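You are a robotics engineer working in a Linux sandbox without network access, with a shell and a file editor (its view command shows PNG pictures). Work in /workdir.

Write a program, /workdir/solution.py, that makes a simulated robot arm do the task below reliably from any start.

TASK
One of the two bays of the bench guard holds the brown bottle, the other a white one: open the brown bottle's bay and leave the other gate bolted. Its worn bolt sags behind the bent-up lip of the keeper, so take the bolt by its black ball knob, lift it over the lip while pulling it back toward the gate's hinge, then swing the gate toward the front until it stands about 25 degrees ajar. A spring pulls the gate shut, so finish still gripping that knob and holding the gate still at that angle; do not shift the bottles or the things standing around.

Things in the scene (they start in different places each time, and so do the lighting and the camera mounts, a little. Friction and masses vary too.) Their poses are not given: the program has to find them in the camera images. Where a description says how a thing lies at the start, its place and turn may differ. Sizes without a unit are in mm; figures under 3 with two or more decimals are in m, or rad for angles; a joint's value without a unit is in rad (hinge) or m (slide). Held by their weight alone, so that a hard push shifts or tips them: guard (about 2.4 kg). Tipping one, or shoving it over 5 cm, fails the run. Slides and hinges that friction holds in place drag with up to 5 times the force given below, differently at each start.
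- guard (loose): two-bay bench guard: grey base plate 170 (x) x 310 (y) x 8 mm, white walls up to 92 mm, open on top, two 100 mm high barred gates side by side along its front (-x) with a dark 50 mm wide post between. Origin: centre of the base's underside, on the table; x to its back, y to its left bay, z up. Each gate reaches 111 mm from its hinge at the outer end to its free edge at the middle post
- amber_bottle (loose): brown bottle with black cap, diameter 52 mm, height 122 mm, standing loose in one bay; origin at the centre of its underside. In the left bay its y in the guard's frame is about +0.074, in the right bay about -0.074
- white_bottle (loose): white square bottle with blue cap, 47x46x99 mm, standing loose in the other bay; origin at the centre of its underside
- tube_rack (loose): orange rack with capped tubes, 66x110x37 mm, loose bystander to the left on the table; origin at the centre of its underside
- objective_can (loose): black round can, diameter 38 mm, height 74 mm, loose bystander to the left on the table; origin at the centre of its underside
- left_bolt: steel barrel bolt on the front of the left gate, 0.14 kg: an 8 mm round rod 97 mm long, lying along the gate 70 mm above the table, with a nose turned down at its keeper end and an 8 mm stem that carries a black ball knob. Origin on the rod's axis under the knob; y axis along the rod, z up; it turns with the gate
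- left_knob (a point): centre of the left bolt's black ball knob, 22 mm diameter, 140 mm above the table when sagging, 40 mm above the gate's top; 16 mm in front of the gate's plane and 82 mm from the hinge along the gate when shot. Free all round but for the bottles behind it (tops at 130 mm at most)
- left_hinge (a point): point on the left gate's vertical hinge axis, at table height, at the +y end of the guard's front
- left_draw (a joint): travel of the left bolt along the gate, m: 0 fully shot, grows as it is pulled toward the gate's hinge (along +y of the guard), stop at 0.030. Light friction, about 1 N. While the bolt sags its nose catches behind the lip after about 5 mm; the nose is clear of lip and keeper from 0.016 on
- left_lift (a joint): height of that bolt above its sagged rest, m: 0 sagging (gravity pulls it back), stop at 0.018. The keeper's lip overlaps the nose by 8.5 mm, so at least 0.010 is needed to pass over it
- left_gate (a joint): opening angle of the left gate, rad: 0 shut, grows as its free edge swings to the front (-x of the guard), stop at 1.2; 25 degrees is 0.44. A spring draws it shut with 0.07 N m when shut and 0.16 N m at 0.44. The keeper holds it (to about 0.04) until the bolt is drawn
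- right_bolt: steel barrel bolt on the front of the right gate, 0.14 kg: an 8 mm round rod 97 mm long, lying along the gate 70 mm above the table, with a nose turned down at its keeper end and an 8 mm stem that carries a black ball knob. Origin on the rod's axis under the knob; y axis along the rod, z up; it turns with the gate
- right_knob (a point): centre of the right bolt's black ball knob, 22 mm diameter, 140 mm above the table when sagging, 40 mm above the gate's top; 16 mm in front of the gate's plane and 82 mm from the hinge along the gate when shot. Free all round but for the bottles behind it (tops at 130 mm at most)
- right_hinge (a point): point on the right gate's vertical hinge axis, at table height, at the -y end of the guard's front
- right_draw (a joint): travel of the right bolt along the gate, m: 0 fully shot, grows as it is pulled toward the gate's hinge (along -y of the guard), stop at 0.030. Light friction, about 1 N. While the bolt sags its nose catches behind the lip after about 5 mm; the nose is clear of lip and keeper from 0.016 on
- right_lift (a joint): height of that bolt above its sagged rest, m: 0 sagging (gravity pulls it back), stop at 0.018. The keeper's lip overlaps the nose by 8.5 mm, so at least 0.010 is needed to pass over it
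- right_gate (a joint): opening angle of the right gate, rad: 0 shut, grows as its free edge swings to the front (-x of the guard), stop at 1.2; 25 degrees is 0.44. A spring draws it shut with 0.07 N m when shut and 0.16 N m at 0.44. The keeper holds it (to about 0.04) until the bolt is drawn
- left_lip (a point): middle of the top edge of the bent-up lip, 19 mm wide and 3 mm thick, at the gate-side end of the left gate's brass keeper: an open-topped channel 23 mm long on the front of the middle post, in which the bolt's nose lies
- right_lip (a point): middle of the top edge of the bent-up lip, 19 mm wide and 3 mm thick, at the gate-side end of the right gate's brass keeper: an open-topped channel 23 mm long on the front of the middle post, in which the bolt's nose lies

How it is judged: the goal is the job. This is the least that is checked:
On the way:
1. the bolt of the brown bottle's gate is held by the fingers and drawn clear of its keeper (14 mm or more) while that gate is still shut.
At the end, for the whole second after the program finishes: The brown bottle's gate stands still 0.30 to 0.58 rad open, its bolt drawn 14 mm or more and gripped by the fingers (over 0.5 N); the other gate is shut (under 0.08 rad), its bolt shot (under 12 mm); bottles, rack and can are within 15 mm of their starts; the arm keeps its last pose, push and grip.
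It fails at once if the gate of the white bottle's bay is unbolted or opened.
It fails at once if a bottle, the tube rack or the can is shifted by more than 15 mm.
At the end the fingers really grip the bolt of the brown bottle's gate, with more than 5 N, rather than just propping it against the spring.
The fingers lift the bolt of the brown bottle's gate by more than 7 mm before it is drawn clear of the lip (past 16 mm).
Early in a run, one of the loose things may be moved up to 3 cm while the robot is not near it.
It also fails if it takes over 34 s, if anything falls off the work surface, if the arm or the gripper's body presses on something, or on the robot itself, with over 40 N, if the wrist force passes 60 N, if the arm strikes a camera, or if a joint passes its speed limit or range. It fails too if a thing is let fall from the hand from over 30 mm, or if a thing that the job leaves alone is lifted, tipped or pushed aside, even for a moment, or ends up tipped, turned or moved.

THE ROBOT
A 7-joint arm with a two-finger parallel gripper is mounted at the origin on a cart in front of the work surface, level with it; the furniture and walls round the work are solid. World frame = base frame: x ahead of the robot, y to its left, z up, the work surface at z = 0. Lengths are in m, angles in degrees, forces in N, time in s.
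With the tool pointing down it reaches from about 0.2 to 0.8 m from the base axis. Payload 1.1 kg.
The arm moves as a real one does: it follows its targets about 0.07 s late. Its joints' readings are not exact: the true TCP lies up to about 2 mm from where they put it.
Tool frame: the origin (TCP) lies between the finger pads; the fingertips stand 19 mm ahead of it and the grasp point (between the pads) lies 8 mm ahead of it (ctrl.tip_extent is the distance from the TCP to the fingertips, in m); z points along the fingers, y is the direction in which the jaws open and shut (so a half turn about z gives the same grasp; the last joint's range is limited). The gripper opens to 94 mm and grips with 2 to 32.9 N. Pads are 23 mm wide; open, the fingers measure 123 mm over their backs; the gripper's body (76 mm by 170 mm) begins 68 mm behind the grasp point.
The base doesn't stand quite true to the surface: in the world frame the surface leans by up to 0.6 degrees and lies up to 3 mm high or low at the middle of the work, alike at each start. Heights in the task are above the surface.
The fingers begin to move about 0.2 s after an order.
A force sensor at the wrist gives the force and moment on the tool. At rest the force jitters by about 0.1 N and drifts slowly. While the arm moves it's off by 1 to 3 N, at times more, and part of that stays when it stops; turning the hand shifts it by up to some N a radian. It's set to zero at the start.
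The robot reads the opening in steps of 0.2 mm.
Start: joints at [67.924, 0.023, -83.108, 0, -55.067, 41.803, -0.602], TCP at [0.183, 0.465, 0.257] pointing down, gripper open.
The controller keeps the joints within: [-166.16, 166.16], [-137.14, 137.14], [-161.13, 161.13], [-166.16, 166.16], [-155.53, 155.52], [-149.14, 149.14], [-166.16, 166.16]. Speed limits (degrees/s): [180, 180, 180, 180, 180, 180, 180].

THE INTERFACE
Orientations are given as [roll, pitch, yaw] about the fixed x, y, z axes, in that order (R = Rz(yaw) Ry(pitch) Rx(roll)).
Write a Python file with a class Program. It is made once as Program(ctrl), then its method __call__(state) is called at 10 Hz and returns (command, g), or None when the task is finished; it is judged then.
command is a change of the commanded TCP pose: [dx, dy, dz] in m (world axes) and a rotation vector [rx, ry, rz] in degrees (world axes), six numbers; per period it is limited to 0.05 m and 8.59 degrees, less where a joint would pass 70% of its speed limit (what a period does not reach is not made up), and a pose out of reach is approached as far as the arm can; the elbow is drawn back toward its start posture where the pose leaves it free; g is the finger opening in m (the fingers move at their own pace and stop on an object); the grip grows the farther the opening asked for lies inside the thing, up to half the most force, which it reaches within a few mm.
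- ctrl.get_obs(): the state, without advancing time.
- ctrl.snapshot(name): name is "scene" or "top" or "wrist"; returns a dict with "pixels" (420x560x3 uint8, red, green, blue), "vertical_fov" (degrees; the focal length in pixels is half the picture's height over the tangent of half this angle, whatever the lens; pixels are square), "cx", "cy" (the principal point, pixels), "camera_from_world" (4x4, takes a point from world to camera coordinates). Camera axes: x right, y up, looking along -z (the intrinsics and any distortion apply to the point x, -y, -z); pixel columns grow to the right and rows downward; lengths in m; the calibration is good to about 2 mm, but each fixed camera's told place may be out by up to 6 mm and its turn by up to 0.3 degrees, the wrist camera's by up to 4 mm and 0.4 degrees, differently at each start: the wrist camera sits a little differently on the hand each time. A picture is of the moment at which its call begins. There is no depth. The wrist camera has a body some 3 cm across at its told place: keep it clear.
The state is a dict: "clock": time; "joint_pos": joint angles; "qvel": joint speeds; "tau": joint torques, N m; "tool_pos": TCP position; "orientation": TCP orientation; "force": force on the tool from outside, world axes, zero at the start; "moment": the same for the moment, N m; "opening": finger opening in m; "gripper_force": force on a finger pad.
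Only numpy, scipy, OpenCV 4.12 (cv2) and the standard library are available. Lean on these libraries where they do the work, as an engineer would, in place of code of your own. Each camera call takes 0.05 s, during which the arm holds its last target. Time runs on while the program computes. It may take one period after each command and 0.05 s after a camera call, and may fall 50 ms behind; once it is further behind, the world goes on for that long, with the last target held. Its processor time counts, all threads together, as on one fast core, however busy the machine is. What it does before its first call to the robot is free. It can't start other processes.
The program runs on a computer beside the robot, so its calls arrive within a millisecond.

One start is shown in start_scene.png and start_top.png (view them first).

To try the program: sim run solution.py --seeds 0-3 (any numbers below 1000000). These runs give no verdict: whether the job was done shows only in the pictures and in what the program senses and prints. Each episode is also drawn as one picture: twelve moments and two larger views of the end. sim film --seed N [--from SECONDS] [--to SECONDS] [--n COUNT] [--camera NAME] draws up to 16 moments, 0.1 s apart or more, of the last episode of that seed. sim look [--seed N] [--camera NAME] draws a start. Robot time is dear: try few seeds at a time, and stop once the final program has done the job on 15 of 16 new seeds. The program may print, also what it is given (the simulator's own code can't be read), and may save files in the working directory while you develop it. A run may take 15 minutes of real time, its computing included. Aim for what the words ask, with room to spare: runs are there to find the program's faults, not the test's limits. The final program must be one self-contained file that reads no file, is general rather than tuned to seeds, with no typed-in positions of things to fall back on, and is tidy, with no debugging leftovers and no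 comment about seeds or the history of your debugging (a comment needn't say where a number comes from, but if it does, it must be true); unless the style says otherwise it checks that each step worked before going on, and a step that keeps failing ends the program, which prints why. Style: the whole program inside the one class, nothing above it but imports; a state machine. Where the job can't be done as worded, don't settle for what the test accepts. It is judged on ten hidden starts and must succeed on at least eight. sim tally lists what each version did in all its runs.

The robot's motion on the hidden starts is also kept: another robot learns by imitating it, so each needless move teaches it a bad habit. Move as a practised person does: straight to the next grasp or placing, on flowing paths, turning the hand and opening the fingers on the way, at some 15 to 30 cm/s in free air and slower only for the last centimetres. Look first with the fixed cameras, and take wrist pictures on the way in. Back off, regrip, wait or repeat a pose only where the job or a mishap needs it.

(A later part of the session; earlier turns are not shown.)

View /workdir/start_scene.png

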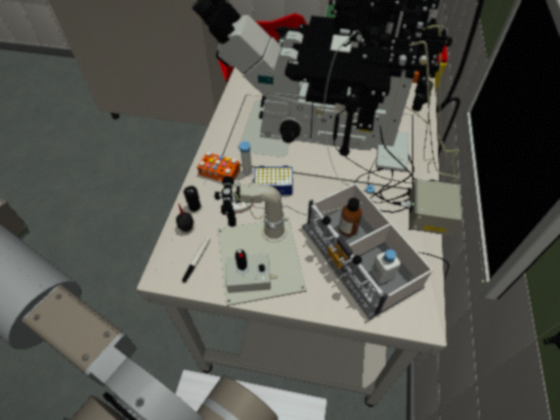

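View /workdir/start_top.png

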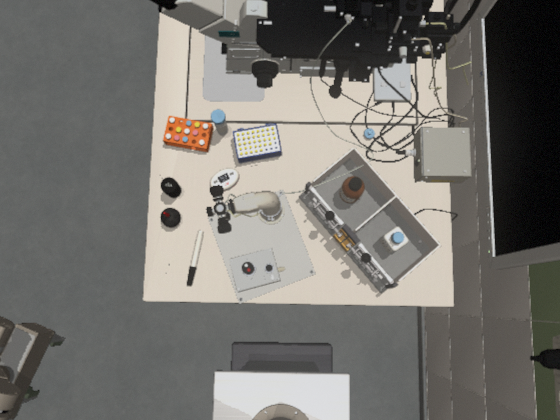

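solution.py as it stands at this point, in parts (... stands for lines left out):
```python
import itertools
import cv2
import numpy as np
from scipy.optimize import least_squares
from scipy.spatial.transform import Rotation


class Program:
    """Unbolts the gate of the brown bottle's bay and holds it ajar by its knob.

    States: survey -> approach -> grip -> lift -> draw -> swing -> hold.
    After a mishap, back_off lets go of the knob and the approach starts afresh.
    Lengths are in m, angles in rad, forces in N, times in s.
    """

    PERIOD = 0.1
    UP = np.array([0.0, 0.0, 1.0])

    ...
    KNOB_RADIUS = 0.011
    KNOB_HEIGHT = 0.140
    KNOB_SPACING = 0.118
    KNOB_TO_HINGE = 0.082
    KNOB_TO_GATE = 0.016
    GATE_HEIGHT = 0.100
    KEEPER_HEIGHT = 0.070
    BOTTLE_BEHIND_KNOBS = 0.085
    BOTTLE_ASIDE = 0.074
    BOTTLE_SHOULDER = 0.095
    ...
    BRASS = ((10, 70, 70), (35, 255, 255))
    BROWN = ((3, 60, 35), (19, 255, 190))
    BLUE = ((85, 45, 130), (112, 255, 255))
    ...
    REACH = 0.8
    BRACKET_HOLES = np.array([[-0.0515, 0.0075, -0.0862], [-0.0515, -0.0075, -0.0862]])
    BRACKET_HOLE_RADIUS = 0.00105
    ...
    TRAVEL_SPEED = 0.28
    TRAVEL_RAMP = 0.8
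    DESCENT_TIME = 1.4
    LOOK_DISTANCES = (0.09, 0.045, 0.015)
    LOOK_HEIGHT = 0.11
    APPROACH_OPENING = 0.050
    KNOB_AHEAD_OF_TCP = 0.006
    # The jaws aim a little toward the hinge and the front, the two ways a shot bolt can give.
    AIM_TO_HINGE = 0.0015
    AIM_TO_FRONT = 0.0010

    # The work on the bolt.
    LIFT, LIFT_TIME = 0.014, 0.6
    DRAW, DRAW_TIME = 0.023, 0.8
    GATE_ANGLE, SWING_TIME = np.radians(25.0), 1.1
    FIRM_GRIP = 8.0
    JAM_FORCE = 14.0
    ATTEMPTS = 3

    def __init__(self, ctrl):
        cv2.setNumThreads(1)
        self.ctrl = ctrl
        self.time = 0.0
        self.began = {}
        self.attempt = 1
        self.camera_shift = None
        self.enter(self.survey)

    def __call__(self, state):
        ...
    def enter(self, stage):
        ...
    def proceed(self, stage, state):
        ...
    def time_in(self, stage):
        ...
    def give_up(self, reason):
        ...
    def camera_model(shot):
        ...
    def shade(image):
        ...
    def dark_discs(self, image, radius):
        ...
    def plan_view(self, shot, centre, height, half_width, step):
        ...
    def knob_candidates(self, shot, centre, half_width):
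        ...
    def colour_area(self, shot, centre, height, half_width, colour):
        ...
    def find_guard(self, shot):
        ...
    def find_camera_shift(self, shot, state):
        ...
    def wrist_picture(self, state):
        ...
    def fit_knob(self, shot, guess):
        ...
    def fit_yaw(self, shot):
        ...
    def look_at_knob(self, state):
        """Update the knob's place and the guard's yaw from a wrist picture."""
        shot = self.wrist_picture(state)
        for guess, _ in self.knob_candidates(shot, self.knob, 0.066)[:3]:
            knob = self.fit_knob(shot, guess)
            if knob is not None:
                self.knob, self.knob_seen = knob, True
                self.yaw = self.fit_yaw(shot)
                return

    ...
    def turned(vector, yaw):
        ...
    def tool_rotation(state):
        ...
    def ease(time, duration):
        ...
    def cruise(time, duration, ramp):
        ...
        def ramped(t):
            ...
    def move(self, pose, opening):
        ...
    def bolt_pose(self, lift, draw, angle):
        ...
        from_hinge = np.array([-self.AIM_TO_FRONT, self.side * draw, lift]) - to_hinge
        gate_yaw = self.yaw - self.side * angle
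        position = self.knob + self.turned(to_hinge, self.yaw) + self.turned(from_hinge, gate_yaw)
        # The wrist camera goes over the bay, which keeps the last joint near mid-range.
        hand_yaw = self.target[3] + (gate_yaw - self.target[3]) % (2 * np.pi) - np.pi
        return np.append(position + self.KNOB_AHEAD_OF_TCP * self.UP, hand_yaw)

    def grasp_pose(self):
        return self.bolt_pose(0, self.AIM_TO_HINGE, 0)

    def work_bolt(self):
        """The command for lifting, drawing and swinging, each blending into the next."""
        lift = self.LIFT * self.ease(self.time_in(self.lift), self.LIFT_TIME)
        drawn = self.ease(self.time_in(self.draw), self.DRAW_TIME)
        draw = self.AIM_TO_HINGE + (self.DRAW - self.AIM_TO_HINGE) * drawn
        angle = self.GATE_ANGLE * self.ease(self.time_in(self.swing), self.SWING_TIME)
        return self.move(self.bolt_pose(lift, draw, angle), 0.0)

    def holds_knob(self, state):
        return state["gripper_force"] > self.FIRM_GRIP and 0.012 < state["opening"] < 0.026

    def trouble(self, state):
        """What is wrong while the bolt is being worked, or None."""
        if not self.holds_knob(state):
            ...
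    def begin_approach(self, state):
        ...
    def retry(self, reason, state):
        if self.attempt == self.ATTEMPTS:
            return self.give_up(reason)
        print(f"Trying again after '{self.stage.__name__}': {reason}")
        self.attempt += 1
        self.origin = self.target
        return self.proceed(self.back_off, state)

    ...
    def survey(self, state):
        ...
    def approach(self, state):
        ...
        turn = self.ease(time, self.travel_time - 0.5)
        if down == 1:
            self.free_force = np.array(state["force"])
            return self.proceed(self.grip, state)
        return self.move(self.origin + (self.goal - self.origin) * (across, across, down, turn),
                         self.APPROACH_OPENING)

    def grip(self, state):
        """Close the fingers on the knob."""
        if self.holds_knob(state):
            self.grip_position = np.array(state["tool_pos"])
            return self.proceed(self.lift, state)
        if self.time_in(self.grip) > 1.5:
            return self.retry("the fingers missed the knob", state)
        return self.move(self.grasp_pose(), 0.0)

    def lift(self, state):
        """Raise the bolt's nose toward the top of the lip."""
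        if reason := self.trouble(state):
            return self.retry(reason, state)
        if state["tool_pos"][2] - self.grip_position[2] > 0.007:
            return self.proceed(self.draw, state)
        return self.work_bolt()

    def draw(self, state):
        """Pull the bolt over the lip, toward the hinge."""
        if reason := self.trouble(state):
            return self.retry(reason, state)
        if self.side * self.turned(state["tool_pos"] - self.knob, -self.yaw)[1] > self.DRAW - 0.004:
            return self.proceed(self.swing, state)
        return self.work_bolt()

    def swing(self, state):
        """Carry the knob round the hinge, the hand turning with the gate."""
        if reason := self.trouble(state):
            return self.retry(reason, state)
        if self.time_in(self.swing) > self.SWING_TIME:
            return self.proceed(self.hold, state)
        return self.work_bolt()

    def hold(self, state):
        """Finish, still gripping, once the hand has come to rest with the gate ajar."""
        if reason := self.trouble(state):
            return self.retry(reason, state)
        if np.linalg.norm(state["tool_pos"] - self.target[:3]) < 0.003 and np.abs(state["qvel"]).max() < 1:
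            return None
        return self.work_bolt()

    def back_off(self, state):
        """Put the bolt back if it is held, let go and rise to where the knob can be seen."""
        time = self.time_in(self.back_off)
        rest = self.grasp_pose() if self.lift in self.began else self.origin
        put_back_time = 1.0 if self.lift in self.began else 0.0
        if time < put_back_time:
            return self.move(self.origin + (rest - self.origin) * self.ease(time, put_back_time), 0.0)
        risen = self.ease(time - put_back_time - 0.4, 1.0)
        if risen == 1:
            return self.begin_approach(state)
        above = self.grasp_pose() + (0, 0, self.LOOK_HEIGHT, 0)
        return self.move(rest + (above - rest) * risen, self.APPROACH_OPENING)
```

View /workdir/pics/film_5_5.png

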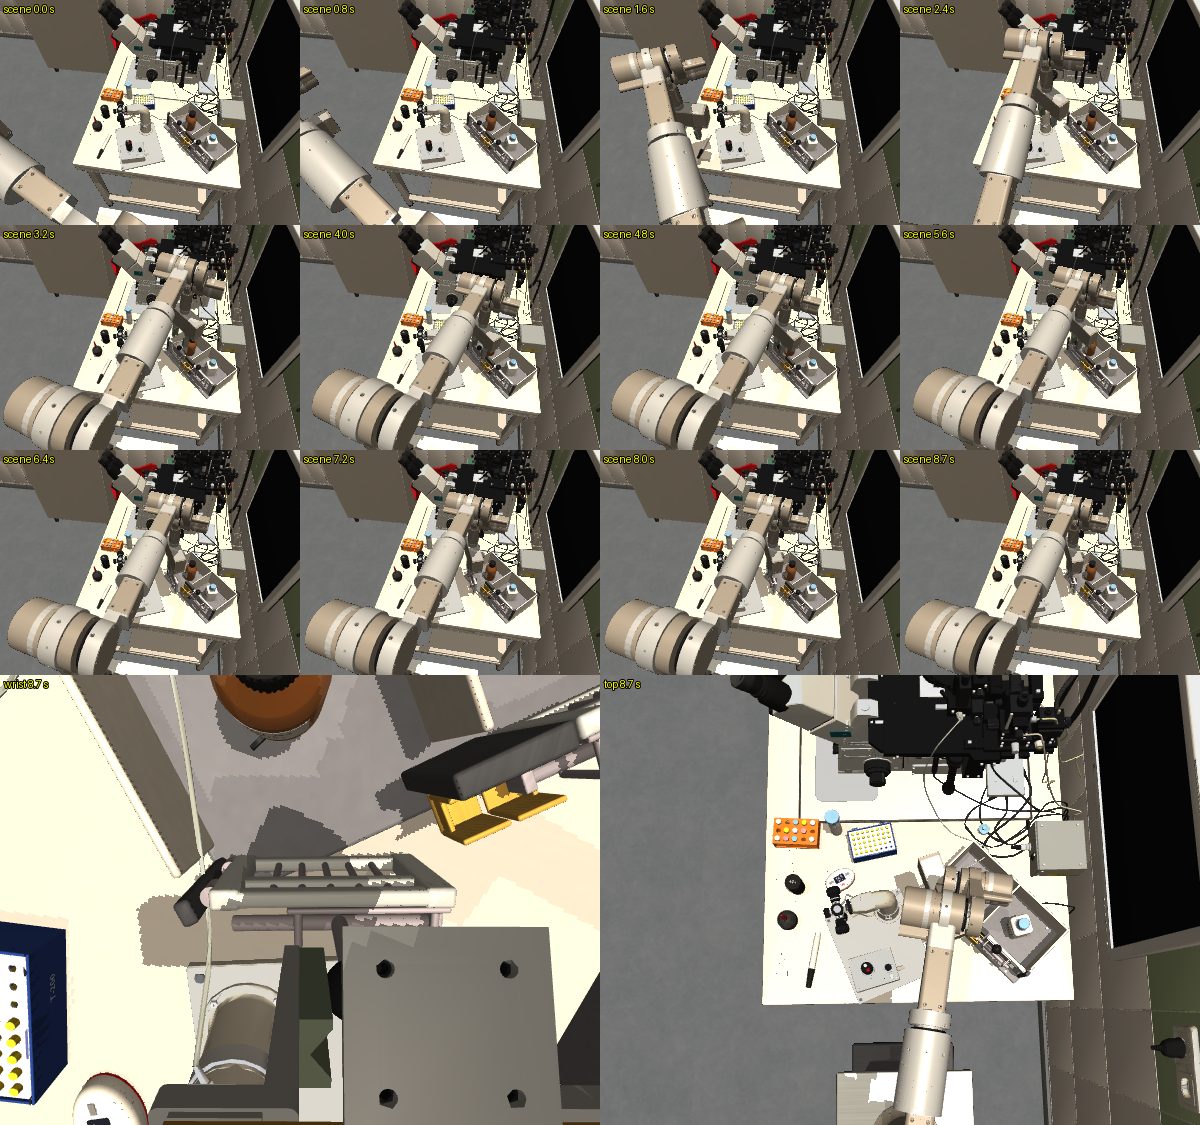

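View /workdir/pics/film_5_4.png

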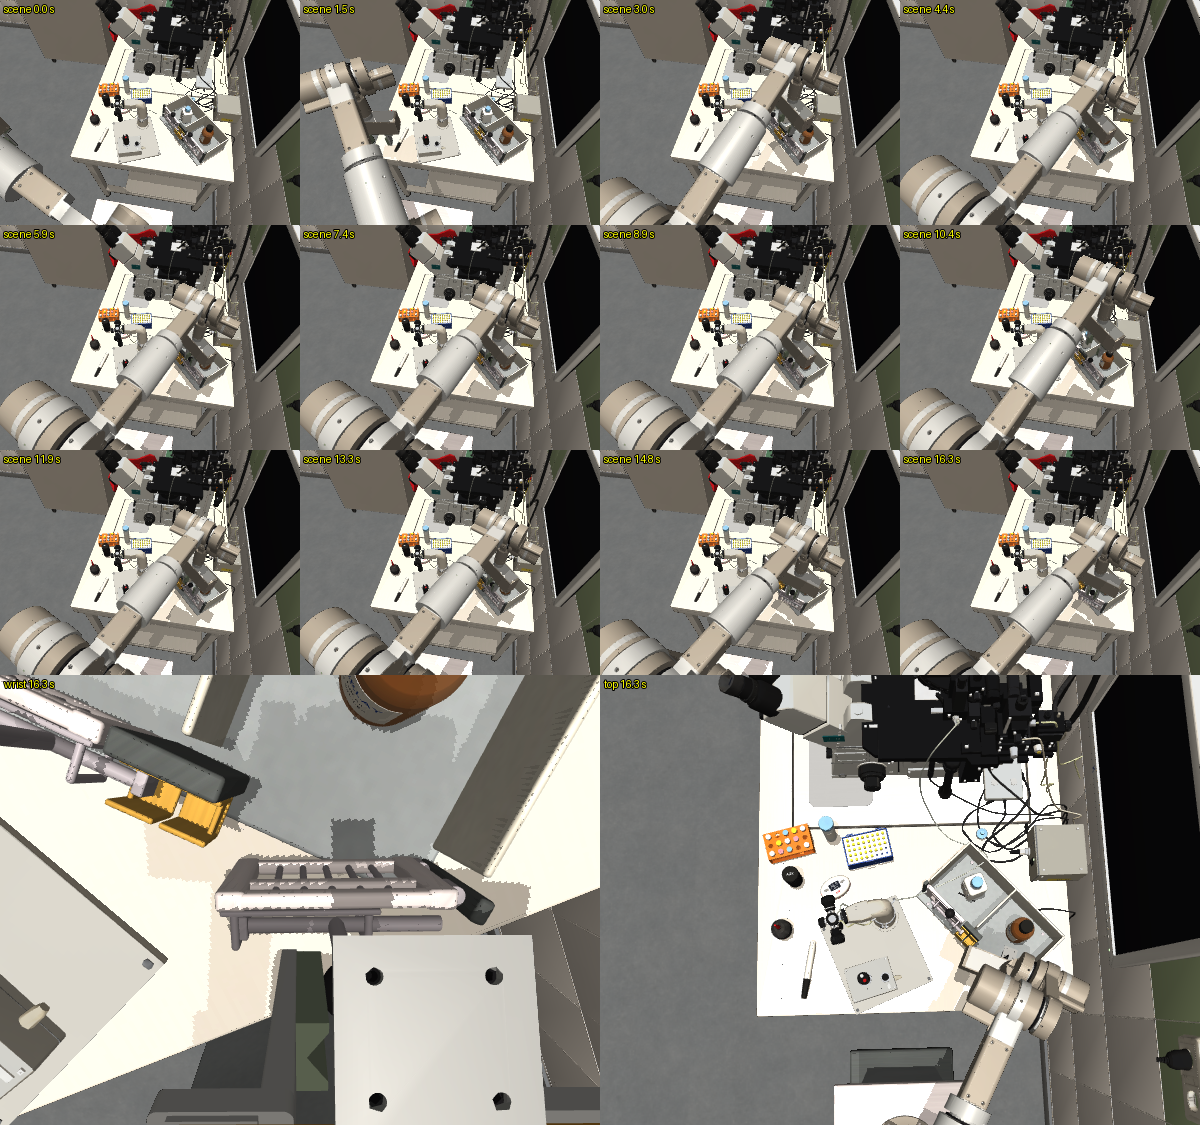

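```bash
cd /workdir; python3 -c "
import pickle,glob,numpy as np
np.set_printoptions(precision=2,suppress=True,linewidth=200,floatmode='fixed')
L=pickle.load(open('data/run_1799215763782.pkl','rb'))
for r in L['rows']:
    s=r['st']
    if 4.0<s['clock']<5.4 or 7.5<s['clock']<8.6 or s['clock']>12.2: print('%.2f %-8s'%(s['clock'],r['stage']),'z %.1f %.1f'%(s['tool_pos'][2]*1e3,r['tgt'][2]*1e3),s['joint_pos'],s['tau'],s['moment'])
"
```

```text
4.10 grip     z 143.7 142.5 [-24.68  -2.08 -98.81  -0.07 -52.43  30.78  23.79] [-7.92 -5.58 10.13 -2.00  2.37 -0.81  0.25] [ 0.06 -0.01  0.04]
4.20 grip     z 143.3 142.5 [-24.68  -2.07 -98.85  -0.07 -52.39  30.73  23.83] [-7.85 -5.38  9.79 -1.95  2.31 -0.79  0.20] [ 0.04 -0.02  0.01]
4.30 grip     z 143.3 142.5 [-24.68  -2.07 -98.85  -0.07 -52.39  30.74  23.84] [-7.77 -5.69  9.82 -1.88  2.33 -0.77  0.21] [ 0.05 -0.01  0.02]
4.40 lift     z 143.4 143.5 [-24.67  -2.07 -98.85  -0.05 -52.34  30.71  23.84] [-7.74 -5.88  9.79 -1.87  1.93 -0.57  0.21] [ 0.49 -0.35  0.06]
4.50 lift     z 143.3 146.0 [-24.67  -2.07 -98.85  -0.05 -52.34  30.71  23.84] [-7.73 -7.77 11.28 -1.87  1.75 -0.10  0.25] [ 0.58 -0.35  0.06]
4.60 lift     z 143.4 149.5 [-24.67  -2.07 -98.85  -0.05 -52.34  30.72  23.84] [ -7.70 -12.98  16.11  -1.85   0.86   1.12   0.25] [ 0.56 -0.41  0.05]
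4.70 lift     z 143.5 153.0 [-24.67  -2.06 -98.83  -0.05 -52.32  30.81  23.84] [ -7.68 -20.17  22.13  -1.86  -0.55   2.40   0.29] [ 0.35 -1.16  0.09]
4.80 lift     z 145.2 155.6 [-24.67  -2.07 -98.63  -0.05 -52.33  31.12  23.84] [ -7.69 -25.45  21.93  -1.85  -1.67   2.01   0.27] [ 0.45 -1.00  0.08]
4.90 lift     z 147.4 156.5 [-24.67  -2.07 -98.37  -0.05 -52.44  31.38  23.84] [ -7.69 -27.04  21.51  -1.85  -1.51   2.02   0.27] [ 0.44 -1.00  0.08]
5.00 lift     z 149.5 156.5 [-24.67  -2.16 -98.18  -0.05 -52.54  31.56  23.84] [ -7.68 -24.81  20.88  -1.85  -1.34   1.86   0.26] [ 0.45 -0.90  0.09]
5.10 lift     z 150.3 156.5 [-24.67  -2.20 -98.12  -0.05 -52.58  31.62  23.84] [ -7.69 -24.84  20.97  -1.85  -1.31   1.82   0.29] [ 0.46 -0.88  0.09]
5.20 lift     z 150.3 156.5 [-24.67  -2.20 -98.12  -0.05 -52.58  31.62  23.84] [ -7.68 -25.01  20.97  -1.86  -1.29   1.87   0.26] [ 0.45 -0.90  0.09]
5.30 lift     z 150.3 156.5 [-24.67  -2.20 -98.12  -0.05 -52.58  31.62  23.84] [ -7.68 -25.05  20.94  -1.85  -1.27   1.88   0.27] [ 0.47 -0.91  0.10]
7.60 back_off z 150.3 153.6 [-24.67  -2.20 -98.12  -0.05 -52.58  31.63  23.84] [ -7.68 -23.44  18.28  -1.85  -0.58   1.60   0.27] [ 0.43 -0.97  0.09]
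7.70 back_off z 150.3 151.7 [-24.67  -2.20 -98.12  -0.05 -52.58  31.63  23.84] [ -7.69 -21.09  15.56  -1.86  -0.13   0.89   0.28] [ 0.43 -0.97  0.09]
7.80 back_off z 150.3 149.5 [-24.67  -2.20 -98.12  -0.05 -52.58  31.63  23.84] [ -7.68 -18.17  12.15  -1.86   0.47   0.09   0.27] [ 0.45 -0.90  0.09]
7.90 back_off z 150.2 147.4 [-24.67  -2.20 -98.13  -0.05 -52.59  31.56  23.84] [ -7.67 -16.55   8.28  -1.86   1.04  -0.51   0.28] [ 0.56 -0.46  0.06]
8.00 back_off z 149.2 145.4 [-24.67  -2.20 -98.26  -0.05 -52.59  31.36  23.84] [ -7.65 -16.32   8.76  -1.84   1.64  -0.35   0.30] [ 0.48 -0.56  0.06]
8.10 back_off z 147.5 143.9 [-24.67  -2.20 -98.46  -0.05 -52.50  31.17  23.86] [ -7.63 -15.16   8.71  -1.83   1.57  -0.30   0.25] [ 0.48 -0.59  0.08]
8.20 back_off z 146.1 142.9 [-24.67  -2.20 -98.65  -0.05 -52.40  31.02  23.86] [ -7.59 -13.44   8.72  -1.83   1.54  -0.29   0.27] [ 0.48 -0.60  0.07]
8.30 back_off z 145.0 142.5 [-24.67  -2.20 -98.78  -0.05 -52.33  30.91  23.86] [ -7.57 -11.64   8.71  -1.80   1.52  -0.27   0.27] [ 0.48 -0.61  0.07]
8.40 back_off z 144.5 142.5 [-24.67  -2.20 -98.86  -0.05 -52.29  30.86  23.86] [ -7.55 -10.27   8.71  -1.82   1.48  -0.25   0.27] [ 0.48 -0.62  0.08]
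8.50 back_off z 144.3 142.5 [-24.67  -2.20 -98.88  -0.05 -52.27  30.84  23.86] [-7.53 -9.10  8.63 -1.80  1.45 -0.25  0.27] [ 0.49 -0.62  0.08]
12.25 grip     z 141.9 141.2 [-24.98  -2.26 -99.21  -0.07 -52.34  30.62  23.14] [-8.68 -5.60  9.95  0.29  2.33 -0.79 -0.16] [ 0.06 -0.02  0.02]
12.35 lift     z 142.0 142.2 [-24.99  -2.26 -99.21   0.09 -52.25  30.53  23.13] [-8.00 -5.76  9.95 -0.86  1.60 -0.09 -0.18] [-0.61  0.27  0.07]
12.45 lift     z 142.0 144.7 [-25.00  -2.26 -99.21   0.09 -52.25  30.53  23.13] [-7.99 -7.70 11.50 -1.07  1.16  0.53 -0.16] [-0.18  0.13  0.08]
12.55 lift     z 142.0 148.2 [-25.00  -2.26 -99.20   0.09 -52.24  30.58  23.13] [ -7.76 -12.95  16.43  -1.47   0.09   1.47  -0.15] [-0.30 -0.28  0.08]
12.65 lift     z 142.3 151.7 [-24.99  -2.26 -99.18   0.10 -52.22  30.73  23.13] [ -7.52 -20.94  22.38  -1.87  -1.72   2.44  -0.11] [-0.26 -0.87  0.14]
12.75 lift     z 144.7 154.3 [-24.99  -2.26 -98.87   0.11 -52.36  31.08  23.10] [ -7.43 -27.81  20.96  -2.06  -1.93   2.30  -0.05] [-0.06 -0.95  0.17]
12.85 lift     z 147.7 155.2 [-24.99  -2.34 -98.58   0.11 -52.53  31.35  23.10] [ -7.43 -25.31  20.79  -2.05  -1.78   2.16  -0.05] [-0.04 -0.86  0.18]
12.95 draw     z 150.2 155.2 [-24.99  -2.46 -98.37   0.11 -52.69  31.55  23.09] [ -7.29 -25.53  20.81  -2.38  -1.72   2.10  -0.02] [ 0.04 -0.86  0.22]
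13.05 draw     z 152.7 155.2 [-24.99  -2.63 -98.23   0.11 -52.84  31.66  23.06] [-10.15 -24.76  20.25  -2.84  -1.61   2.01  -0.02] [ 0.10 -0.83  0.22]
13.15 draw     z 154.3 155.2 [-25.08  -2.83 -98.21   0.11 -52.94  31.67  22.91] [-11.82 -25.32  18.87  -3.28  -1.48   1.97  -0.01] [ 0.21 -0.82  0.22]
13.25 draw     z 156.1 155.2 [-25.39  -3.08 -98.21   0.11 -53.08  31.68  22.63] [-11.83 -25.30  14.59  -3.70  -1.16   1.66  -0.08] [ 0.29 -0.72  0.16]
13.35 draw     z 158.2 155.2 [-25.84  -3.36 -98.22   0.04 -53.25  31.69  22.25] [-11.89 -25.10   8.24  -3.54  -0.47   1.06  -0.15] [ 0.62 -0.41  0.07]
13.45 draw     z 158.7 155.2 [-26.34  -3.66 -98.43   0.04 -53.35  31.69  21.76] [-11.72 -24.39   8.88  -3.83  -0.62   0.21  -0.15] [ 0.50 -0.52  0.09]
13.55 draw     z 158.0 155.2 [-26.82  -3.91 -98.76  -0.02 -53.35  31.65  21.30] [-11.09 -24.17   9.15  -3.35  -0.90  -0.32  -0.14] [ 0.44 -0.61  0.10]
13.65 swing    z 157.2 155.2 [-27.20  -4.10 -99.02  -0.05 -53.41  31.51  20.95] [-10.46 -23.93   9.17  -3.31  -1.01  -0.12  -0.14] [ 0.34 -0.67  0.11]
13.75 swing    z 156.8 155.2 [-27.42  -4.24 -99.20  -0.05 -53.45  31.43  20.52] [ -9.86 -24.30   8.88  -3.30  -1.12  -0.05  -0.14] [ 0.29 -0.72  0.10]
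13.85 swing    z 156.5 155.2 [-27.47  -4.40 -99.38  -0.05 -53.51  31.35  19.55] [ -9.66 -25.13   8.46  -3.25  -1.25   0.01  -0.14] [ 0.25 -0.75  0.11]
13.95 swing    z 156.3 155.2 [-27.47  -4.71 -99.68  -0.06 -53.62  31.25  17.75] [ -9.08 -25.18   8.30  -3.21  -1.36   0.09  -0.15] [ 0.17 -0.76  0.12]
14.05 swing    z 156.3 155.2 [ -27.47   -5.17 -100.09   -0.08  -53.78   31.12   15.18] [ -9.50 -24.93   8.23  -2.97  -1.45   0.13  -0.15] [ 0.13 -0.77  0.12]
14.15 swing    z 156.4 155.2 [ -27.47   -5.73 -100.58   -0.12  -53.98   30.96   12.02] [-10.77 -24.54   8.21  -2.58  -1.55   0.20  -0.15] [-0.07 -0.73  0.11]
14.25 swing    z 156.5 155.2 [ -27.52   -6.35 -101.12   -0.15  -54.19   30.79    8.52] [ -9.66 -23.91   8.16  -2.42  -1.66   0.27  -0.15] [-0.06 -0.77  0.12]
14.35 swing    z 156.6 155.2 [ -27.62   -6.98 -101.65   -0.16  -54.41   30.62    4.95] [ -9.52 -23.28   8.14  -2.38  -1.79   0.34  -0.14] [-0.17 -0.78  0.13]
14.45 swing    z 156.8 155.2 [ -27.73   -7.56 -102.14   -0.16  -54.60   30.46    1.61] [ -9.24 -22.61   8.11  -2.33  -1.91   0.44  -0.14] [-0.27 -0.79  0.11]
14.55 swing    z 156.9 155.2 [ -27.85   -8.04 -102.55   -0.16  -54.76   30.34   -1.23] [ -9.01 -22.02   8.14  -2.30  -2.02   0.52  -0.12] [-0.35 -0.80  0.13]
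14.65 swing    z 157.0 155.2 [ -27.95   -8.40 -102.84   -0.16  -54.88   30.25   -3.32] [ -8.84 -21.55   8.17  -2.28  -2.10   0.57  -0.12] [-0.37 -0.83  0.12]
14.75 hold     z 157.0 155.2 [ -28.00   -8.60 -103.01   -0.16  -54.96   30.22   -4.48] [ -9.03 -21.14   8.33  -2.27  -1.98   0.50  -0.10] [-0.27 -0.85  0.13]
14.85 hold     z 157.0 155.2 [ -28.02   -8.65 -103.06   -0.16  -54.98   30.20   -4.84] [ -8.94 -21.48   8.21  -2.26  -2.01   0.51  -0.09] [-0.28 -0.82  0.13]
```

```bash
cd /workdir; cat > edit.py <<'E'
s=open('solution.py').read()
def rep(a,b):
    global s
    assert s.count(a)==1,a
    s=s.replace(a,b)
rep('''    LIFT, LIFT_TIME = 0.014, 0.6
    DRAW, DRAW_TIME = 0.023, 0.8
''','''    LIFT, LIFT_TIME = 0.0135, 0.6
    # Joint friction keeps the arm short of a rise until the draw sets its joints moving.
    OVERLIFT, MAX_OVERLIFT = 0.004, 0.010
    DRAW, DRAW_TIME = 0.0225, 0.8
''')
rep('''        self.camera_shift = None
        self.enter''','''        self.camera_shift = None
        self.bolt_touched = False
        self.grasp_draw = self.AIM_TO_HINGE
        self.enter''')
rep('''            if knob is not None:
                self.knob, self.knob_seen = knob, True
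                self.yaw = self.fit_yaw(shot)
                return
''','''            if knob is None:
                continue
            if self.bolt_touched:
                drawn = self.side * self.turned(knob - self.knob, -self.yaw)[1]
                self.grasp_draw = np.clip(drawn, self.AIM_TO_HINGE, 0.030)
                knob = knob - self.turned((0, self.side * drawn, 0), self.yaw)
            self.knob, self.knob_seen = knob, True
            self.yaw = self.fit_yaw(shot)
            return
''')
rep('''"""Update the knob's place and the guard's yaw from a wrist picture."""''','''"""Update the shot knob's place and the guard's yaw from a wrist picture."""''')
a=s.index('    def grasp_pose'); b=s.index('    def holds_knob')
s=s[:a]+'''    def bolt_state(self, state):
        """Lift, draw and gate angle, as the gripping hand's position tells them."""
        x, y, _ = self.turned(state["tool_pos"] - self.knob, -self.yaw)
        in_front, inward = self.KNOB_TO_GATE - x, self.KNOB_TO_HINGE - self.side * y
        offset = self.KNOB_TO_GATE + self.AIM_TO_FRONT
        along_gate = np.sqrt(max(in_front ** 2 + inward ** 2 - offset ** 2, 0))
        angle = np.arctan2(in_front, inward) - np.arctan2(offset, along_gate)
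        return state["tool_pos"][2] - self.grip_height, self.KNOB_TO_HINGE - along_gate, angle

    def grasp_pose(self):
        return self.bolt_pose(0, self.grasp_draw, 0)

    def work_bolt(self):
        """The command for lifting, drawing and swinging, each blending into the next."""
        overlift = self.overlift * (1 - self.ease(self.time_in(self.draw), self.DRAW_TIME / 2))
        lift = (self.LIFT + overlift) * self.ease(self.time_in(self.lift), self.LIFT_TIME)
        drawn = self.ease(self.time_in(self.draw), self.DRAW_TIME)
        draw = self.grasp_draw + (self.DRAW - self.grasp_draw) * drawn
        angle = self.GATE_ANGLE * self.ease(self.time_in(self.swing), self.SWING_TIME)
        self.bolt_target = (lift, draw, angle)
        return self.move(self.bolt_pose(*self.bolt_target), 0.0)

'''+s[b:]
rep('''        self.origin = self.target
        return self.proceed(self.back_off, state)
''','''        if self.holds_knob(state):
            return self.proceed(self.put_back, state)
        return self.let_go(state)

    def let_go(self, state):
        self.origin = self.target
        return self.proceed(self.back_off, state)
''')
a=s.index('    def grip(self')
s=s[:a]+'''    def grip(self, state):
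        """Close the fingers on the knob."""
        if self.holds_knob(state):
            self.grip_height = state["tool_pos"][2]
            self.bolt_touched = True
            self.bolt_target = (0, self.grasp_draw, 0)
            self.overlift = self.OVERLIFT
            return self.proceed(self.lift, state)
        if self.time_in(self.grip) > 1.5:
            return self.retry("the fingers missed the knob", state)
        return self.move(self.grasp_pose(), 0.0)

    def lift(self, state):
        """Raise the bolt until its nose tops the lip."""
        if reason := self.trouble(state):
            return self.retry(reason, state)
        lift, _, _ = self.bolt_state(state)
        if lift > 0.009:
            return self.proceed(self.draw, state)
        if self.time_in(self.lift) > self.LIFT_TIME + self.PERIOD / 2:
            self.overlift = min(self.overlift + 0.001, self.MAX_OVERLIFT)
        return self.work_bolt()

    def draw(self, state):
        """Pull the bolt over the lip, toward the hinge, until it is clear of the keeper."""
        if reason := self.trouble(state):
            return self.retry(reason, state)
        _, draw, _ = self.bolt_state(state)
        if draw > 0.0175:
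            return self.proceed(self.swing, state)
        return self.work_bolt()

    def swing(self, state):
        """Carry the knob round the hinge, the hand turning with the gate."""
        if reason := self.trouble(state):
            return self.retry(reason, state)
        if self.time_in(self.swing) > self.SWING_TIME:
            self.recent_positions = []
            return self.proceed(self.hold, state)
        return self.work_bolt()

    def hold(self, state):
        """Finish, still gripping, once the gate has come to rest ajar."""
        if reason := self.trouble(state):
            return self.retry(reason, state)
        self.recent_positions = self.recent_positions[-2:] + [state["tool_pos"]]
        still = len(self.recent_positions) == 3 and np.ptp(self.recent_positions, axis=0).max() < 0.0004
        _, draw, angle = self.bolt_state(state)
        if still and draw > 0.0175 and abs(angle - self.GATE_ANGLE) < 0.09:
            print(f"Holding the gate {np.degrees(angle):.0f} degrees ajar, bolt drawn {1000 * draw:.0f} mm")
            return None
        return self.work_bolt()

    def put_back(self, state):
        """After a jam, shut the gate and then set the bolt down, as far as it has been drawn."""
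        lift, draw, angle = self.bolt_target
        time = self.time_in(self.put_back)
        shut_time = self.SWING_TIME if angle > 0 else self.PERIOD
        if time > shut_time + self.LIFT_TIME:
            return self.let_go(state)
        draw = min(draw, self.bolt_state(state)[1])
        self.bolt_target = (lift, draw, angle)
        return self.move(self.bolt_pose(lift * (1 - self.ease(time - shut_time, self.LIFT_TIME)), draw,
                                        angle * (1 - self.ease(time, shut_time))), 0.0)

    def back_off(self, state):
        """Open the fingers and rise to where the knob can be seen."""
        risen = self.ease(self.time_in(self.back_off) - 0.4, 1.0)
        if risen == 1:
            return self.begin_approach(state)
        above = self.grasp_pose() + (0, 0, self.LOOK_HEIGHT, 0)
        return self.move(self.origin + (above - self.origin) * risen, self.APPROACH_OPENING)
'''
rep('''        draw = min(draw, self.bolt_state(state)[1])
        self.bolt_target = (lift, draw, angle)
''','')
rep('''        if self.holds_knob(state):
            return self.proceed(self.put_back, state)
''','''        if self.holds_knob(state):
            self.bolt_target = self.bolt_state(state)
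            return self.proceed(self.put_back, state)
''')
rep('''        self.bolt_target = (lift, draw, angle)
        return self.move(self.bolt_pose(*self.bolt_target), 0.0)''','''        return self.move(self.bolt_pose(lift, draw, angle), 0.0)''')
rep('''            self.bolt_target = (0, self.grasp_draw, 0)
''','')
s=s.replace('self.bolt_target','self.stuck_at')
rep('''        shut_time = self.SWING_TIME if angle > 0 else self.PERIOD
''','''        shut_time = self.SWING_TIME if angle > 0.05 else self.PERIOD
''')
rep('''    After a mishap, back_off lets go of the knob and the approach starts afresh.''','''    After a mishap: (put_back ->) back_off -> approach, a limited number of times.''')
rep('''        if self.holds_knob(state):
            self.stuck_at''','''        if self.lift in self.began and self.holds_knob(state):
            self.stuck_at''')
open('solution.py','w').write(s)
E
python3 edit.py
cat > summ.py <<'E'
import pickle,sys,numpy as np,cv2
from solution import Program
np.set_printoptions(precision=1,suppress=True,linewidth=220,floatmode='fixed')
for f in sys.argv[1:]:
    L=pickle.load(open(f,'rb'));rows=L['rows'];e=rows[-1];p=Program(None);p.knob,p.yaw,p.side=e['knob'],e['yaw'],e['side']
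    W=[r for r in rows if r['stage'] in('lift','draw','swing','hold')];p.grip_height=W[0]['st']['tool_pos'][2]
    B=np.array([p.bolt_state(r['st']) for r in W])*[1e3,1e3,57.3];G=[r for r in rows if r['stage']=='grip'];F0=G[-1]['st']['force']
    F=np.array([p.turned(r['st']['force']-F0,-p.yaw) for r in W])
    i=np.argmax(B[:,1]>4.5);j=np.argmax(B[:,1]>16);k=np.argmax(B[:,2]>2.5)
    ks=[r['knob'] for a,r in zip(rows,rows[1:]) if not np.allclose(a['knob'],r['knob'])]
    print(f[-11:-4],'side%+d'%p.side,'t%.1f'%e['st']['clock'],'yaw %.1f(top %+.1f)'%(np.degrees(p.yaw),np.degrees(rows[0]['yaw']-p.yaw)),'top-wrist',(rows[0]['knob']-p.knob)*1e3,'looks',len(ks),'shift',e['shift'] is not None,'Fgrip',F[1],'op%.1f'%(e['st']['opening']*1e3),
      '\n     lift@4.5mm %.1f min over lip %.1f max %.1f | draw@2.5deg %.1f | end'%(B[i,0],B[i:j+1,0].min(),B[:,0].max(),B[k,1]),B[-1],'Fmax',np.abs(F).max(0),'cpu',round(max(r['cpu'] for r in rows[1:])*1e3))
E
cat solution.py dev_tail.py > dev.py; mkdir -p old; mv data/run_* old; sim run dev.py --seeds 1-4; python3 summ.py data/run_*
```

```text
seed 1: ran (8.65 s)
  peaks (forces smoothed over 0.04 s; joint_speed as a share of its limit): {'wrist_N': 5.41, 'joint_speed': 0.27}
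  printed:
    Holding the gate 24 degrees ajar, bolt drawn 23 mm
    data/run_1799215930883.pkl side -1 hold t=7.20
seed 2: ran (8.55 s)
  peaks (forces smoothed over 0.04 s; joint_speed as a share of its limit): {'wrist_N': 7.34, 'joint_speed': 0.27}
  printed:
    Holding the gate 24 degrees ajar, bolt drawn 23 mm
    data/run_1799215932490.pkl side -1 hold t=7.10
seed 3: ran (8.65 s)
  peaks (forces smoothed over 0.04 s; joint_speed as a share of its limit): {'wrist_N': 5.45, 'joint_speed': 0.28}
  printed:
    Holding the gate 24 degrees ajar, bolt drawn 23 mm
    data/run_1799215930354.pkl side -1 hold t=7.20
seed 4: ran (8.55 s)
  peaks (forces smoothed over 0.04 s; joint_speed as a share of its limit): {'wrist_N': 7.27, 'joint_speed': 0.27}
  printed:
    Holding the gate 24 degrees ajar, bolt drawn 23 mm
    data/run_1799215928196.pkl side -1 hold t=7.10
seed 1 drawn, picture: /workdir/pics/film_9_1.png
seed 2 drawn, picture: /workdir/pics/film_9_2.png
seed 3 drawn, picture: /workdir/pics/film_9_3.png
seed 4 drawn, picture: /workdir/pics/film_9_4.png
4 run
5928196 side-1 t7.1 yaw -48.5(top -0.6) top-wrist [-6.2  4.4  3.5] looks 3 shift True Fgrip [-1.1  3.7 -0.6] op20.8 
     lift@4.5mm 15.4 min over lip 14.6 max 16.2 | draw@2.5deg 22.7 | end [14.0 23.4 23.9] Fmax [5.0 6.3 3.7] cpu 36
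5930354 side-1 t7.2 yaw -41.3(top -0.2) top-wrist [ 0.9 -3.1  3.9] looks 3 shift True Fgrip [-0.6  1.5  0.1] op20.8 
     lift@4.5mm 16.8 min over lip 16.4 max 16.8 | draw@2.5deg 21.7 | end [14.1 22.5 24.4] Fmax [2.6 5.3 3.2] cpu 40
5930883 side-1 t7.2 yaw -36.2(top -0.2) top-wrist [-3.8  8.7  2.8] looks 3 shift True Fgrip [-0.5  1.3  0.0] op20.8 
     lift@4.5mm 16.1 min over lip 14.8 max 16.4 | draw@2.5deg 22.4 | end [14.2 23.3 23.9] Fmax [3.2 4.2 2.9] cpu 54
5932490 side-1 t7.1 yaw -47.9(top -0.6) top-wrist [6.8 1.0 8.7] looks 2 shift True Fgrip [-0.4  1.4 -1.4] op20.4 
     lift@4.5mm 16.1 min over lip 14.7 max 16.5 | draw@2.5deg 22.7 | end [14.2 23.4 23.6] Fmax [5.6 5.4 3.5] cpu 43
```

```bash
cd /workdir; cat > fits.py <<'E'
import pickle,sys,numpy as np,cv2
from solution import Program
np.set_printoptions(precision=1,suppress=True,linewidth=220,floatmode='fixed')
class C:
    def snapshot(s,n): return s.sh
rows_=[]
for f in sys.argv[1:]:
    L=pickle.load(open(f,'rb'));c=C();p=Program(c);p.knob,p.side,p.yaw=p.find_guard(L['shots'][0][2]);ims=[];out=[]
    for n,st,sh in L['shots'][1:4]:
        c.sh=sh;p.knob_seen=False;p.look_at_knob(st);s2=p.wrist_picture(st);K,E=p.camera_model(s2);q=K@E@np.append(p.knob,1);u=q[:2]/q[2];r=K[0,0]*.011/q[2]
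        im=cv2.warpAffine(sh['pixels'],np.array([[3,0,150-3*u[0]],[0,3,110-3*u[1]]]),(300,220),flags=cv2.INTER_CUBIC);im=(255*(im/255)**.6).astype('u1')
        for a in np.arange(0,6.28,.3): cv2.circle(im,(round(150+3*r*np.cos(a)),round(110+3*r*np.sin(a))),1,(0,255,0) if p.knob_seen else (255,0,0),-1)
        ims.append(im);out.append((int(p.knob_seen),p.knob*1e3))
    print(f[-11:-4],*out,p.camera_shift*1e3);rows_.append(np.hstack(ims))
if len(rows_)%2: rows_.append(rows_[0]*0)
cv2.imwrite('m.png',np.vstack([np.hstack(rows_[i:i+2]) for i in range(0,len(rows_),2)])[...,::-1])
E
cat > judge.py <<'E'
# picture-only check of the end state
import pickle,sys,numpy as np,cv2
from solution import Program
p=Program(None);ims=[]
for f in sys.argv[1:]:
    L=pickle.load(open(f,'rb'));e=L['rows'][-1];w,top=L['shots'][-3][2],L['shots'][-2][2];top0=L['shots'][0][2]
    v=p.plan_view(w,e['st']['tool_pos']+p.turned((.045,0,0),e['yaw']),.1,.09,.0005)
    l=cv2.createLineSegmentDetector().detect(cv2.cvtColor(v,cv2.COLOR_RGB2GRAY))[0][:,0];d=l[:,2:]-l[:,:2];n=np.hypot(*d.T)
    a=-e['side']*np.degrees((np.arctan2(d[:,1],d[:,0])-e['yaw'])%np.pi-np.pi/2)
    mid=((l[:,2:]+l[:,:2])/2*.0005-.09)+p.turned((.045,0,0),e['yaw'])[:2];behind=mid@p.turned((1,0,0),e['yaw']-e['side']*.436)[:2]
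    m=(np.abs(a-25)<14)&(n>60)&(behind>.008)&(behind<.03);m0=(np.abs(a)<8)&(n>50)
    c=e['knob']+p.turned((.07,-e['side']*.059,0),e['yaw'])
    A,B=[p.plan_view(t,c,.1,.2,.001) for t in (top0,top)]
    # shift of the far half of the guard between first and last top picture
    o=(p.turned((.02,-e['side']*.11,0),e['yaw'])[:2]/.001+200).astype(int);g=lambda I:cv2.Laplacian(cv2.GaussianBlur(np.log(I.max(2).astype('f4')+10),(0,0),2),-1)
    r=cv2.matchTemplate(g(B)[o[1]-75:o[1]+75,o[0]-75:o[0]+75],g(A)[o[1]-40:o[1]+40,o[0]-40:o[0]+40],cv2.TM_CCOEFF_NORMED);_,mx,_,q=cv2.minMaxLoc(r)
    print(f[-11:-4],'side',e['side'],'gate rail %.1f deg'%np.average(a[m],weights=n[m]),'guard edges',np.round(np.median(a[m0]),1) if m0.any() else None,'guard shift mm',np.array(q)-35,round(mx,2))
    ims.append(np.hstack([cv2.resize(w['pixels'],(400,300)),cv2.resize(top['pixels'][120:320,270:480],(300,300))]))
while len(ims)%2: ims.append(ims[0]*0)
cv2.imwrite('m2.png',np.vstack([np.hstack(ims[i:i+2]) for i in range(0,len(ims),2)])[...,::-1])
E
python3 fits.py data/run_*; python3 judge.py data/run_*
```

View /workdir/m.png

View /workdir/m2.png

```text
5928196 (1, array([ 431.5, -192.7,  137.5])) (1, array([ 430.8, -192.1,  136.6])) (1, array([ 430.5, -191.7,  136.5])) [-0.4 -0.7  3.3]
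5930354 (1, array([ 396.0, -205.9,  136.7])) (1, array([ 395.3, -204.9,  135.5])) (1, array([ 395.1, -204.3,  136.1])) [-0.0  1.0 -0.6]
5930883 (1, array([ 446.7, -225.1,  139.0])) (1, array([ 446.0, -224.8,  137.3])) (1, array([ 445.7, -224.3,  137.2])) [-2.9  2.4  0.6]
5932490 (0, array([ 425.7, -192.4,  140.0])) (1, array([ 418.4, -194.8,  127.6])) (1, array([ 418.8, -193.5,  131.3])) [-0.0  3.6  1.9]
5928196 side -1 gate rail 25.3 deg guard edges 0.3 guard shift mm [0 0] 0.99
5930354 side -1 gate rail 25.0 deg guard edges -0.1 guard shift mm [0 0] 1.0
5930883 side -1 gate rail 25.5 deg guard edges 0.1 guard shift mm [0 0] 1.0
5932490 side -1 gate rail 24.5 deg guard edges -0.0 guard shift mm [-1  0] 0.89
```

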